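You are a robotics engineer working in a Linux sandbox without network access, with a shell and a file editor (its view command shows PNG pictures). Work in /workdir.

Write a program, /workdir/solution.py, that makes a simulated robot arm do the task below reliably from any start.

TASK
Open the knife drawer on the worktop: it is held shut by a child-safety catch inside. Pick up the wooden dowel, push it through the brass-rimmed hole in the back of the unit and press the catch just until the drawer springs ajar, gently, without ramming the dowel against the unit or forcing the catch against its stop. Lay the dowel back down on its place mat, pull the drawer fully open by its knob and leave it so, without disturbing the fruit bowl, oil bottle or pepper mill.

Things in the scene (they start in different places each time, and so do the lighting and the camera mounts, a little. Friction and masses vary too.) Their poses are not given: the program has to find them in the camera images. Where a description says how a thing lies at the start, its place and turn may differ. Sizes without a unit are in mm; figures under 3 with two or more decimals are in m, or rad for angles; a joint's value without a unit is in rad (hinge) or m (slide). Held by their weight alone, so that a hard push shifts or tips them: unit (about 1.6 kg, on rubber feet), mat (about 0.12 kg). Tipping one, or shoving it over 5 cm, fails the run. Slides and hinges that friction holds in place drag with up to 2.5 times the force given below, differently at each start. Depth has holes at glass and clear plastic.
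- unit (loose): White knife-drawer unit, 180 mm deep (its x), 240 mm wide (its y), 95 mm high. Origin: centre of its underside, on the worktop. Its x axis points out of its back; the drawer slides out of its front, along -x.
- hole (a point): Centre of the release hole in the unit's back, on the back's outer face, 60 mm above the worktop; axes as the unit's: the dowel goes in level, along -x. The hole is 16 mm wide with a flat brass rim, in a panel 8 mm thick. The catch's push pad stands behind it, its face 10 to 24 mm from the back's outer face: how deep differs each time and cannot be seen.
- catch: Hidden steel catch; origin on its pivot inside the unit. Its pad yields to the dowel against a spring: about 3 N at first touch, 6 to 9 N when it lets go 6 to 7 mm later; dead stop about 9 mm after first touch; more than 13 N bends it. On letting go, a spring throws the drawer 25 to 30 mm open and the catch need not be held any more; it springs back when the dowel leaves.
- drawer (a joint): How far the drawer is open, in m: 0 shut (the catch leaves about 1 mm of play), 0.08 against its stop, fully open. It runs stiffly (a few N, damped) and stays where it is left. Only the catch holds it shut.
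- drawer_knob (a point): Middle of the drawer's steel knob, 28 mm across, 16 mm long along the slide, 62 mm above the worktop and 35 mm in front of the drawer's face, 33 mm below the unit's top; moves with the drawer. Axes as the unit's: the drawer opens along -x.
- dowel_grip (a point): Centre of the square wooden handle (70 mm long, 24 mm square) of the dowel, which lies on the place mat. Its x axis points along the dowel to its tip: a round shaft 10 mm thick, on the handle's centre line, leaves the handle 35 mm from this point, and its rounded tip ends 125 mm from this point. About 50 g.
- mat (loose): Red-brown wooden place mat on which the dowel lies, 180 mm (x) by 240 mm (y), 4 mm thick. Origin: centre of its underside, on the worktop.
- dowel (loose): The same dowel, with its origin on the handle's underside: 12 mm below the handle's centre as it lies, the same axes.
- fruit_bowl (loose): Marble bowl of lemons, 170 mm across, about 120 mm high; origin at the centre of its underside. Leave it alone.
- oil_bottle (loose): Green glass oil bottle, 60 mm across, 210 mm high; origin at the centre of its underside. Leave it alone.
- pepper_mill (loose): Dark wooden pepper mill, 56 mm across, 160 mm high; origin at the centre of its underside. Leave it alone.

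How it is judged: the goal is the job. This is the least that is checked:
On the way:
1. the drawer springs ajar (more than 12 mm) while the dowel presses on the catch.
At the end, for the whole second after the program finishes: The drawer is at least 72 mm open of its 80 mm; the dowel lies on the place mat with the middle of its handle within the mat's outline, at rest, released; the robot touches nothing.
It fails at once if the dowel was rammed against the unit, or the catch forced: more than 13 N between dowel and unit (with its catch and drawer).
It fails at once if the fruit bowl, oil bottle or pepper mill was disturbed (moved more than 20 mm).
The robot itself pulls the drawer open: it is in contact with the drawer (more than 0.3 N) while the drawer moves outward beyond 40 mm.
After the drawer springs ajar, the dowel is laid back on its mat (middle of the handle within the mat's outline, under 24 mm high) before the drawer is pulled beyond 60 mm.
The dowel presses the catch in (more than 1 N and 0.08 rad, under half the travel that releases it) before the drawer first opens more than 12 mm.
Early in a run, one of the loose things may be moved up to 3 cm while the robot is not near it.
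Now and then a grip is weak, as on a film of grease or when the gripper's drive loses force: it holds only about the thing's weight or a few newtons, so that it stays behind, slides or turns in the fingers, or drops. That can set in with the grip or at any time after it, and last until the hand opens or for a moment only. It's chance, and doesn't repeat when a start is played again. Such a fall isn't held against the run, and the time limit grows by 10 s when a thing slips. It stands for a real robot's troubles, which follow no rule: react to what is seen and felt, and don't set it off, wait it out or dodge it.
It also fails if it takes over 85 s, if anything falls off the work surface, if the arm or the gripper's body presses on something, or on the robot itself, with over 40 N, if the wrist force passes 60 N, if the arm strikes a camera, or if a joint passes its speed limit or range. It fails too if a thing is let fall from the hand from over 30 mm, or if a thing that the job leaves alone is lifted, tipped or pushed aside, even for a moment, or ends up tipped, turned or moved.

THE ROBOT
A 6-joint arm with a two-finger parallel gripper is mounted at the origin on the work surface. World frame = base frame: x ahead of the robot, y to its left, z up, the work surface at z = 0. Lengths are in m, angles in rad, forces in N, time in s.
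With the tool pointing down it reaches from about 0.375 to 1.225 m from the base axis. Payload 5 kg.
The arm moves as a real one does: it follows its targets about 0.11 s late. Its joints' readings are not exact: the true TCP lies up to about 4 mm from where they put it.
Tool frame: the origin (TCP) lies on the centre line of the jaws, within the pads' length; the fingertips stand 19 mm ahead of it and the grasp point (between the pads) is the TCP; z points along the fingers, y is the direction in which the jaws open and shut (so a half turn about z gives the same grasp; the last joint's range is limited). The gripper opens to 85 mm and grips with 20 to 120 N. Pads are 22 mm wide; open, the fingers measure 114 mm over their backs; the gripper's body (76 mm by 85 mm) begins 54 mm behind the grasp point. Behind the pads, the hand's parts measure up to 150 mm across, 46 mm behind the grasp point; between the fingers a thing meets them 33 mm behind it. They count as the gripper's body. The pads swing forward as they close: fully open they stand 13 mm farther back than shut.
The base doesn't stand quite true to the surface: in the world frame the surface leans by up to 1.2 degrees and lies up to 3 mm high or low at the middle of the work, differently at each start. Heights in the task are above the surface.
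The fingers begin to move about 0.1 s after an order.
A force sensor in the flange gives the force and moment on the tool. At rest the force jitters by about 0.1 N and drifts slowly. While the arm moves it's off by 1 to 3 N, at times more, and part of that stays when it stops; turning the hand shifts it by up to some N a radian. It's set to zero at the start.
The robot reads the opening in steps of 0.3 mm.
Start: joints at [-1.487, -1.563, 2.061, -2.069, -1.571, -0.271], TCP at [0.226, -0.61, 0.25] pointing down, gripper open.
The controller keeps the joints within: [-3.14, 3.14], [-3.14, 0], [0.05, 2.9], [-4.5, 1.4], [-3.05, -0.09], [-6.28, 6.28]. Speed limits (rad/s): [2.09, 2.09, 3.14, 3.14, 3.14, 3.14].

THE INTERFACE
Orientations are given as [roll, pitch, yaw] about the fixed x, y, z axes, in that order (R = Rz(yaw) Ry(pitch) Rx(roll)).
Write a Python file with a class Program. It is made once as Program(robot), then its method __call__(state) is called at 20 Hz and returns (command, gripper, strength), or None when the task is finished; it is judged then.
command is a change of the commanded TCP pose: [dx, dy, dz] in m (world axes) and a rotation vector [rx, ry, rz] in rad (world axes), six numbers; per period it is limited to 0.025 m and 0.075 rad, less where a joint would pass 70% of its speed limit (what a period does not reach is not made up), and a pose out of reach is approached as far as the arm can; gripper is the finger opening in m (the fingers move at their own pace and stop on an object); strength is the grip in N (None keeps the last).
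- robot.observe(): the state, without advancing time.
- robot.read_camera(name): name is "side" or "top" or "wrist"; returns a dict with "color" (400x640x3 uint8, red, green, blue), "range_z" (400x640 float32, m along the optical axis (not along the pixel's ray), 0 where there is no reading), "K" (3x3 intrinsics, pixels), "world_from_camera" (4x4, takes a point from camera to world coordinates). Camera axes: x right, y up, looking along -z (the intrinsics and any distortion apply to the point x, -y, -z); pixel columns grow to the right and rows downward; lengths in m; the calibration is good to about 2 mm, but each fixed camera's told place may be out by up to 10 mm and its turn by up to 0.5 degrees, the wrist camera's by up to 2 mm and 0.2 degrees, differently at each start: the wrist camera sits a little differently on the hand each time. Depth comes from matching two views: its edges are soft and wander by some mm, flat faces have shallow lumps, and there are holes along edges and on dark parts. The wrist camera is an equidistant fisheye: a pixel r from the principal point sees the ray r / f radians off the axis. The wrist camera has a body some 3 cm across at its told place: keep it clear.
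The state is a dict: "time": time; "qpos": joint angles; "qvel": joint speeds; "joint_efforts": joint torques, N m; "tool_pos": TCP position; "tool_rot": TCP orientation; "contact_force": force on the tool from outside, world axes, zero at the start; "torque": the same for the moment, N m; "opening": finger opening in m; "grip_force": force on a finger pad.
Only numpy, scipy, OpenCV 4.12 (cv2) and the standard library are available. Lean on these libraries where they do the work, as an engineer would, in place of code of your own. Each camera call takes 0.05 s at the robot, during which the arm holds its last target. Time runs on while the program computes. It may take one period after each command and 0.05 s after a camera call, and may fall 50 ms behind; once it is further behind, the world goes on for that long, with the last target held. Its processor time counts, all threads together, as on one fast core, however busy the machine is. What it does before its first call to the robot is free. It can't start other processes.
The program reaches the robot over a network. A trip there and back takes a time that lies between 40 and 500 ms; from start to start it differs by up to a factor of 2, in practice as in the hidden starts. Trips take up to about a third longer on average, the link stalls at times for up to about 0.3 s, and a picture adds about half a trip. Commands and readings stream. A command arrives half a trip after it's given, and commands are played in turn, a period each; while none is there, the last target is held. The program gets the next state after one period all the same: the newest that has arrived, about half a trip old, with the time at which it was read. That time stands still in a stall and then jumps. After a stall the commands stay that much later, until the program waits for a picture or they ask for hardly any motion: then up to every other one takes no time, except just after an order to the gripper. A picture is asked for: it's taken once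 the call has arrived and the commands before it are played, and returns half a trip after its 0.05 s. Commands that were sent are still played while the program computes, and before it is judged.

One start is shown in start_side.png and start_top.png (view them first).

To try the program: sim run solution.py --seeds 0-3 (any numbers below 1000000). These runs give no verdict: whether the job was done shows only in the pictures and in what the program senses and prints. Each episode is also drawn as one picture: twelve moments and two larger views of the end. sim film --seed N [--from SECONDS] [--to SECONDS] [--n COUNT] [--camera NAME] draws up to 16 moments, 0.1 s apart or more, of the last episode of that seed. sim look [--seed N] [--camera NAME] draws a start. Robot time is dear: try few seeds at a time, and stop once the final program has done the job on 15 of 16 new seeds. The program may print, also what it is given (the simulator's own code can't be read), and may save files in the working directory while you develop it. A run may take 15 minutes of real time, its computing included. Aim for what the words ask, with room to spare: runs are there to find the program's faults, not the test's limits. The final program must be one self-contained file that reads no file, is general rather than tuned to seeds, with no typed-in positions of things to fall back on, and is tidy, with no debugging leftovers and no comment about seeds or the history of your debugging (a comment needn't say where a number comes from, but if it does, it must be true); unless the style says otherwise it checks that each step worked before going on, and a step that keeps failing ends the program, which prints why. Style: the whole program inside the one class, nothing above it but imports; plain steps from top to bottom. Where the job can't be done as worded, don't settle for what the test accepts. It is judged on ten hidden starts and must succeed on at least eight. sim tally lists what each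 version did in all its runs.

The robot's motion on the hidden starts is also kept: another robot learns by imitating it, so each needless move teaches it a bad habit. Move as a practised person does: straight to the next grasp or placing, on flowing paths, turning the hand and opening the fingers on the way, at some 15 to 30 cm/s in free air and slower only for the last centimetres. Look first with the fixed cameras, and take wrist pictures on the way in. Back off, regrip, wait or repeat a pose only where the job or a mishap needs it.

View /workdir/start_side.png

View /workdir/start_top.png

```bash
cd /workdir; ls -la; sim --help; sim run --help; sim look --help; sim film --help; nproc; python3 -c "import cv2,scipy,numpy;print(cv2.__version__,scipy.__version__,numpy.__version__)"; python3 -c "import matplotlib"
```

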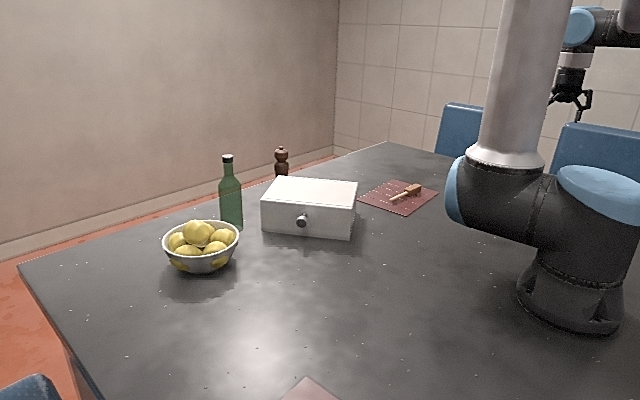

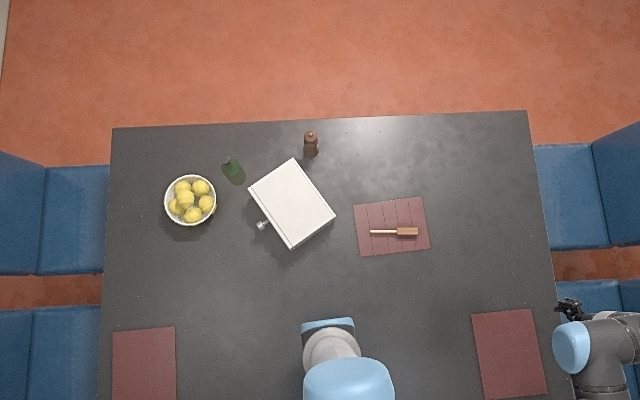

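```text
total 696
drwxr-xr-x  3 agent agent   4096 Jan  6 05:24 .
drwxr-xr-x 23 root  root    4096 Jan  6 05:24 ..
drwxr-xr-x  2 agent agent   4096 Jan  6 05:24 pics
-rw-r--r--  1 agent agent 349600 Jan  1  1970 start_side.png
-rw-r--r--  1 agent agent 345380 Jan  1  1970 start_top.png
usage: sim [-h] {run,look,film,tally} ...

positional arguments:
  {run,look,film,tally}

options:
  -h, --help            show this help message and exit
usage: sim run [-h] [--seeds SEEDS] [--film] program

positional arguments:
  program

options:
  -h, --help     show this help message and exit
  --seeds SEEDS
  --film
usage: sim look [-h] [--seed SEED] [--camera CAMERA]

options:
  -h, --help       show this help message and exit
  --seed SEED
  --camera CAMERA
usage: sim film [-h] [--seed SEED] [--from START] [--to STOP] [--n N]
                [--camera CAMERA]

options:
  -h, --help       show this help message and exit
  --seed SEED
  --from START
  --to STOP
  --n N
  --camera CAMERA
4
4.12.0 1.16.1 2.3.5
Traceback (most recent call last):
  File "<string>", line 1, in <module>
    import matplotlib
ModuleNotFoundError: No module named 'matplotlib'
```

```bash
cd /workdir; for s in 1 2 3 4 5 6 7 8; do sim look --seed $s --camera top; done; sim look --seed 1 --camera wrist; sim look --seed 1; ls pics
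```

```text
picture: /workdir/pics/look_1.png
picture: /workdir/pics/look_2.png
picture: /workdir/pics/look_3.png
picture: /workdir/pics/look_4.png
picture: /workdir/pics/look_5.png
picture: /workdir/pics/look_6.png
picture: /workdir/pics/look_7.png
picture: /workdir/pics/look_8.png
picture: /workdir/pics/look_9.png
picture: /workdir/pics/look_10.png
look_1.png
look_10.png
look_2.png
look_3.png
look_4.png
look_5.png
look_6.png
look_7.png
look_8.png
look_9.png
```

```bash
cd /workdir; python3 -c "
import cv2,numpy as np
im=[cv2.imread(f'pics/look_{i}.png') for i in range(1,11)]
print([i.shape for i in im])
cv2.imwrite('m.png',np.vstack([np.hstack(im[i:i+3]) for i in (0,3,6)]))
"
```

View /workdir/m.png

```text
[(400, 640, 3), (400, 640, 3), (400, 640, 3), (400, 640, 3), (400, 640, 3), (400, 640, 3), (400, 640, 3), (400, 640, 3), (400, 640, 3), (400, 640, 3)]
```

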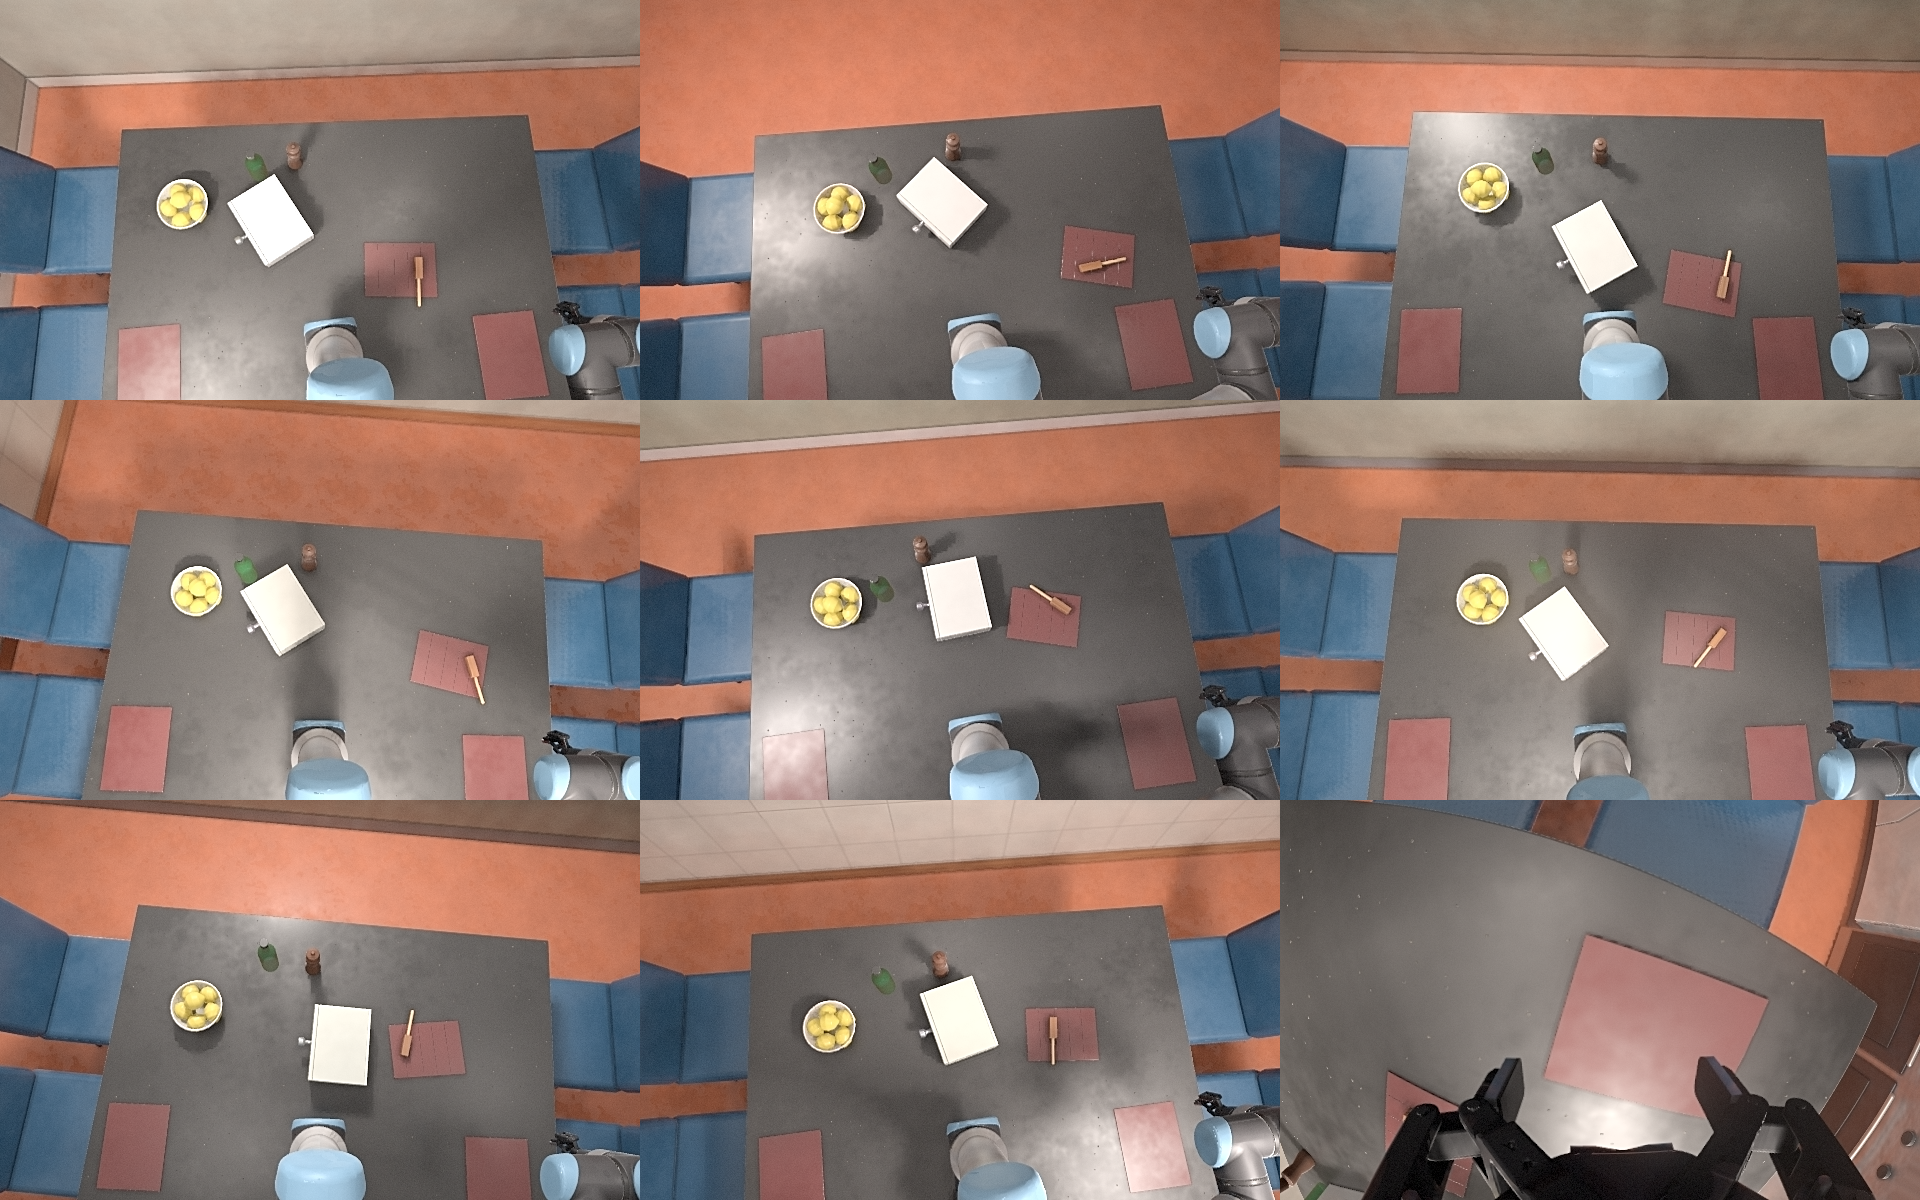

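```bash
cd /workdir; mkdir -p d; cat > probe.py <<'E'
import numpy as np, pickle, os, time
class Program:
    def __init__(s, robot):
        s.r=robot
    def __call__(s, st):
        out={'st':st}
        for n in ('top','side','wrist'):
            out[n]=s.r.read_camera(n); print(n, s.r.observe()['time'])
        print(st, {k:(v if k in('K','world_from_camera') else '') for k,v in out['wrist'].items()})
        pickle.dump(out,open('d/p_%d.pkl'%(time.time_ns()),'wb'))
        return None
E
time sim run probe.py --seeds 0-7; ls d; sim tally
```

```text
seed 0: ran (1.77 s)
  peaks (forces smoothed over 0.04 s; joint_speed as a share of its limit): {'wrist_N': 0.04, 'joint_speed': 0.0}
  printed:
    top 0.1167
    side 0.25
    wrist 0.45
    {'time': 0.0, 'qpos': array([-1.4870056 , -1.56330289,  2.06121055, -2.0687979 , -1.57080047,
           -0.27101444]), 'qvel': array([ 5.77652527e-04, -9.52248555e-05, -1.45572870e-03,  1.41615915e-04,
           -9.88003331e-04,  1.13515885e-05]), 'joint_efforts': array([-3.74185633e-01, -4.13380329e+01, -4.17002052e+01, -4.15538897e+00,
           -8.26265988e-03,  2.13395958e-03]), 'tool_pos': array([ 0.22580435, -0.6095305 ,  0.25034115]), 'tool_rot': array([ 3.14156352e+00, -8.93771562e-05, -1.21599116e+00]), 'contact_force': array([0., 0., 0.]), 'torque': array([-3.11766288e-05, -4.38665128e-04,  2.65353098e-04]), 'grip_force': 0.0, 'opening': 0.085408} {'color': '', 'range_z': '', 'K': array([[309.70691629,   0.        , 312.55459549],
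           [  0.        , 309.70691629, 202.88698867],
           [  0.        ,   0.        ,   1.        ]]), 'world_from_camera': array([[-9.37749109e-01,  3.31932566e-01,  1.02212430e-01,
             2.61140683e-01],
           [-3.47313212e-01, -8.95900359e-01, -2.77012781e-01,
            -6.77620216e-01],
           [-3.77410491e-04, -2.95268215e-01,  9.55414328e-01,
             3.74605721e-01],
           [ 0.00000000e+00,  0.00000000e+00,  0.00000000e+00,
             1.00000000e+00]])}
seed 1: ran (1.64 s)
  peaks (forces smoothed over 0.04 s; joint_speed as a share of its limit): {'wrist_N': 0.03, 'joint_speed': 0.0}
  printed:
    top 0.0833
    side 0.2083
    wrist 0.3167
    {'time': 0.0, 'qpos': array([-1.48699886, -1.56329673,  2.0612011 , -2.06880438, -1.57079877,
           -0.27099669]), 'qvel': array([ 0.00016552,  0.00013169, -0.00087839, -0.00017233,  0.001141  ,
            0.00083675]), 'joint_efforts': array([ 7.16169316e-01, -4.21523025e+01, -4.14504461e+01, -4.13235479e+00,
            3.28785072e-02,  5.04454010e-03]), 'tool_pos': array([ 0.22580953, -0.60953623,  0.25034394]), 'tool_rot': array([ 3.14156255e+00, -9.92455669e-05, -1.21600216e+00]), 'contact_force': array([0., 0., 0.]), 'torque': array([0.00508438, 0.00338939, 0.00191585]), 'grip_force': 0.0, 'opening': 0.085408} {'color': '', 'range_z': '', 'K': array([[309.70691629,   0.        , 312.55459549],
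           [  0.        , 309.70691629, 202.88698867],
           [  0.        ,   0.        ,   1.        ]]), 'world_from_camera': array([[-9.37749061e-01,  3.31932748e-01,  1.02212282e-01,
             2.61139449e-01],
           [-3.47313341e-01, -8.95900297e-01, -2.77012816e-01,
            -6.77620425e-01],
           [-3.77611423e-04, -2.95268197e-01,  9.55414334e-01,
             3.74605019e-01],
           [ 0.00000000e+00,  0.00000000e+00,  0.00000000e+00,
             1.00000000e+00]])}
seed 2: ran (1.81 s)
  peaks (forces smoothed over 0.04 s; joint_speed as a share of its limit): {'wrist_N': 0.05, 'joint_speed': 0.0}
  printed:
    top 0.2167
    side 0.3583
    wrist 0.4833
    {'time': 0.0, 'qpos': array([-1.4869898 , -1.56329648,  2.06120535, -2.06879842, -1.57080588,
           -0.27099136]), 'qvel': array([-0.00027337, -0.00033554,  0.00035725,  0.00039318,  0.00026717,
           -0.00066509]), 'joint_efforts': array([-6.27293250e-01, -4.11677037e+01, -4.17531098e+01, -4.16049436e+00,
           -1.62006217e-02, -3.79574722e-03]), 'tool_pos': array([ 0.2258128 , -0.60953045,  0.25034043]), 'tool_rot': array([ 3.14155849e+00, -8.72599916e-05, -1.21599844e+00]), 'contact_force': array([0., 0., 0.]), 'torque': array([-7.80509750e-05,  7.38649081e-04,  5.57010436e-04]), 'grip_force': 0.0, 'opening': 0.085408} {'color': '', 'range_z': '', 'K': array([[309.70691629,   0.        , 312.55459549],
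           [  0.        , 309.70691629, 202.88698867],
           [  0.        ,   0.        ,   1.        ]]), 'world_from_camera': array([[-9.37749202e-01,  3.31932332e-01,  1.02212333e-01,
             2.61140310e-01],
           [-3.47312959e-01, -8.95900465e-01, -2.77012755e-01,
            -6.77621798e-01],
           [-3.77413059e-04, -2.95268157e-01,  9.55414346e-01,
             3.74603314e-01],
           [ 0.00000000e+00,  0.00000000e+00,  0.00000000e+00,
             1.00000000e+00]])}
seed 3: ran (1.64 s)
  peaks (forces smoothed over 0.04 s; joint_speed as a share of its limit): {'wrist_N': 0.02, 'joint_speed': 0.0}
  printed:
    top 0.0917
    side 0.2
    wrist 0.325
    {'time': 0.0, 'qpos': array([-1.48699613, -1.56329772,  2.06119881, -2.0687994 , -1.57078962,
           -0.27100031]), 'qvel': array([-0.00060848,  0.00042064, -0.00032195,  0.00049876, -0.00048539,
           -0.00042038]), 'joint_efforts': array([-9.76882580e-01, -4.18717595e+01, -4.15395532e+01, -4.13476527e+00,
           -4.56698215e-02, -7.35799088e-04]), 'tool_pos': array([ 0.22581365, -0.60953524,  0.25034539]), 'tool_rot': array([ 3.14157182e+00, -1.00059196e-04, -1.21599581e+00]), 'contact_force': array([0., 0., 0.]), 'torque': array([-0.00400265,  0.00062692,  0.00305132]), 'grip_force': 0.0, 'opening': 0.085408} {'color': '', 'range_z': '', 'K': array([[309.70691629,   0.        , 312.55459549],
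           [  0.        , 309.70691629, 202.88698867],
           [  0.        ,   0.        ,   1.        ]]), 'world_from_camera': array([[-9.37749190e-01,  3.31932383e-01,  1.02212277e-01,
             2.61140609e-01],
           [-3.47312991e-01, -8.95900445e-01, -2.77012776e-01,
            -6.77620377e-01],
           [-3.77485836e-04, -2.95268158e-01,  9.55414346e-01,
             3.74605444e-01],
           [ 0.00000000e+00,  0.00000000e+00,  0.00000000e+00,
             1.00000000e+00]])}
seed 4: ran (1.67 s)
  peaks (forces smoothed over 0.04 s; joint_speed as a share of its limit): {'wrist_N': 0.04, 'joint_speed': 0.0}
  printed:
    top 0.1
    side 0.225
    wrist 0.35
    {'time': 0.0, 'qpos': array([-1.48699706, -1.56329644,  2.06120351, -2.06879393, -1.57079717,
           -0.27100066]), 'qvel': array([-3.30555724e-04,  2.58952145e-05, -7.39503291e-04, -2.42572813e-04,
           -1.69995787e-03,  3.25249317e-04]), 'joint_efforts': array([ 6.14474895e-01, -4.23725243e+01, -4.13939943e+01, -4.12544796e+00,
            1.30935512e-02, -2.99015696e-03]), 'tool_pos': array([ 0.22581071, -0.60953168,  0.250341  ]), 'tool_rot': array([ 3.14156761e+00, -8.69996709e-05, -1.21599640e+00]), 'contact_force': array([0., 0., 0.]), 'torque': array([ 0.00071004, -0.00132801,  0.00621443]), 'grip_force': 0.0, 'opening': 0.085408} {'color': '', 'range_z': '', 'K': array([[309.70691629,   0.        , 312.55459549],
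           [  0.        , 309.70691629, 202.88698867],
           [  0.        ,   0.        ,   1.        ]]), 'world_from_camera': array([[-9.37749118e-01,  3.31932534e-01,  1.02212445e-01,
             2.61138373e-01],
           [-3.47313185e-01, -8.95900317e-01, -2.77012947e-01,
            -6.77620386e-01],
           [-3.77447385e-04, -2.95268376e-01,  9.55414278e-01,
             3.74605117e-01],
           [ 0.00000000e+00,  0.00000000e+00,  0.00000000e+00,
             1.00000000e+00]])}
seed 5: ran (1.82 s)
  peaks (forces smoothed over 0.04 s; joint_speed as a share of its limit): {'wrist_N': 0.04, 'joint_speed': 0.0}
  printed:
    top 0.0917
    side 0.3833
    wrist 0.5083
    {'time': 0.0, 'qpos': array([-1.4869957 , -1.56330359,  2.06120174, -2.06880955, -1.57079597,
           -0.27100906]), 'qvel': array([-0.00024031,  0.00117861, -0.00037026, -0.00091302,  0.00029019,
           -0.00019488]), 'joint_efforts': array([-5.97623907e-01, -4.09100094e+01, -4.18388410e+01, -4.16271671e+00,
           -1.50281119e-02,  2.48548377e-03]), 'tool_pos': array([ 0.22581226, -0.60953603,  0.25034846]), 'tool_rot': array([ 3.14156219e+00, -1.10968551e-04, -1.21598664e+00]), 'contact_force': array([0., 0., 0.]), 'torque': array([-0.00598071, -0.00210348, -0.00051024]), 'grip_force': 0.0, 'opening': 0.085408} {'color': '', 'range_z': '', 'K': array([[309.70691629,   0.        , 312.55459549],
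           [  0.        , 309.70691629, 202.88698867],
           [  0.        ,   0.        ,   1.        ]]), 'world_from_camera': array([[-9.37749042e-01,  3.31932710e-01,  1.02212571e-01,
             2.61141381e-01],
           [-3.47313390e-01, -8.95900232e-01, -2.77012967e-01,
            -6.77621447e-01],
           [-3.77398964e-04, -2.95268439e-01,  9.55414259e-01,
             3.74603724e-01],
           [ 0.00000000e+00,  0.00000000e+00,  0.00000000e+00,
             1.00000000e+00]])}
seed 6: ran (1.69 s)
  peaks (forces smoothed over 0.04 s; joint_speed as a share of its limit): {'wrist_N': 0.03, 'joint_speed': 0.0}
  printed:
    top 0.0917
    side 0.2667
    wrist 0.375
    {'time': 0.0, 'qpos': array([-1.48700603, -1.56330465,  2.06120155, -2.06880236, -1.5708082 ,
           -0.27099246]), 'qvel': array([-0.00055426,  0.00056707, -0.00010792, -0.00019803, -0.00040474,
            0.00035717]), 'joint_efforts': array([ 4.51435566e-01, -4.18385676e+01, -4.15527173e+01, -4.13490010e+00,
            2.70567000e-02,  2.55889752e-03]), 'tool_pos': array([ 0.2258025 , -0.60953673,  0.25034838]), 'tool_rot': array([ 3.14155200e+00, -1.01975753e-04, -1.21601357e+00]), 'contact_force': array([0., 0., 0.]), 'torque': array([ 0.00073973, -0.00400239,  0.00275979]), 'grip_force': 0.0, 'opening': 0.085408} {'color': '', 'range_z': '', 'K': array([[309.70691629,   0.        , 312.55459549],
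           [  0.        , 309.70691629, 202.88698867],
           [  0.        ,   0.        ,   1.        ]]), 'world_from_camera': array([[-9.37749076e-01,  3.31932705e-01,  1.02212277e-01,
             2.61139689e-01],
           [-3.47313299e-01, -8.95900302e-01, -2.77012853e-01,
            -6.77620266e-01],
           [-3.77615889e-04, -2.95268230e-01,  9.55414324e-01,
             3.74605310e-01],
           [ 0.00000000e+00,  0.00000000e+00,  0.00000000e+00,
             1.00000000e+00]])}
seed 7: ran (1.7 s)
  peaks (forces smoothed over 0.04 s; joint_speed as a share of its limit): {'wrist_N': 0.05, 'joint_speed': 0.0}
  printed:
    top 0.1083
    side 0.2333
    wrist 0.375
    {'time': 0.0, 'qpos': array([-1.48700366, -1.56329622,  2.06120006, -2.06881209, -1.57079724,
           -0.2710071 ]), 'qvel': array([ 0.00028737, -0.0001229 ,  0.00045664, -0.00025867,  0.00062007,
           -0.00032987]), 'joint_efforts': array([-9.46096851e-01, -4.10192107e+01, -4.17979704e+01, -4.15142765e+00,
           -3.25580835e-02, -7.42163592e-03]), 'tool_pos': array([ 0.22580724, -0.60953996,  0.25034519]), 'tool_rot': array([ 3.14156181e+00, -1.07593294e-04, -1.21599657e+00]), 'contact_force': array([0., 0., 0.]), 'torque': array([ 0.00471651, -0.00164398, -0.00435477]), 'grip_force': 0.0, 'opening': 0.085408} {'color': '', 'range_z': '', 'K': array([[309.70691629,   0.        , 312.55459549],
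           [  0.        , 309.70691629, 202.88698867],
           [  0.        ,   0.        ,   1.        ]]), 'world_from_camera': array([[-9.37749172e-01,  3.31932461e-01,  1.02212194e-01,
             2.61137151e-01],
           [-3.47313041e-01, -8.95900338e-01, -2.77013063e-01,
            -6.77619997e-01],
           [-3.77688364e-04, -2.95268398e-01,  9.55414272e-01,
             3.74605533e-01],
           [ 0.00000000e+00,  0.00000000e+00,  0.00000000e+00,
             1.00000000e+00]])}
8 run
p_1799213288957114600.pkl
p_1799213288977475770.pkl
p_1799213289027653115.pkl
p_1799213289631236244.pkl
p_1799213292208235174.pkl
p_1799213292289717336.pkl
p_1799213292803775262.pkl
p_1799213292814948668.pkl
version 1, probe.py: 8 runs, on seeds 0-7; peak wrist force 0 N, highest fall 0 mm, largest shift of a thing to be left alone 0 mm
The program as it stands hasn't run.

real	0m7.399s
user	0m0.026s
sys	0m0.000s
```

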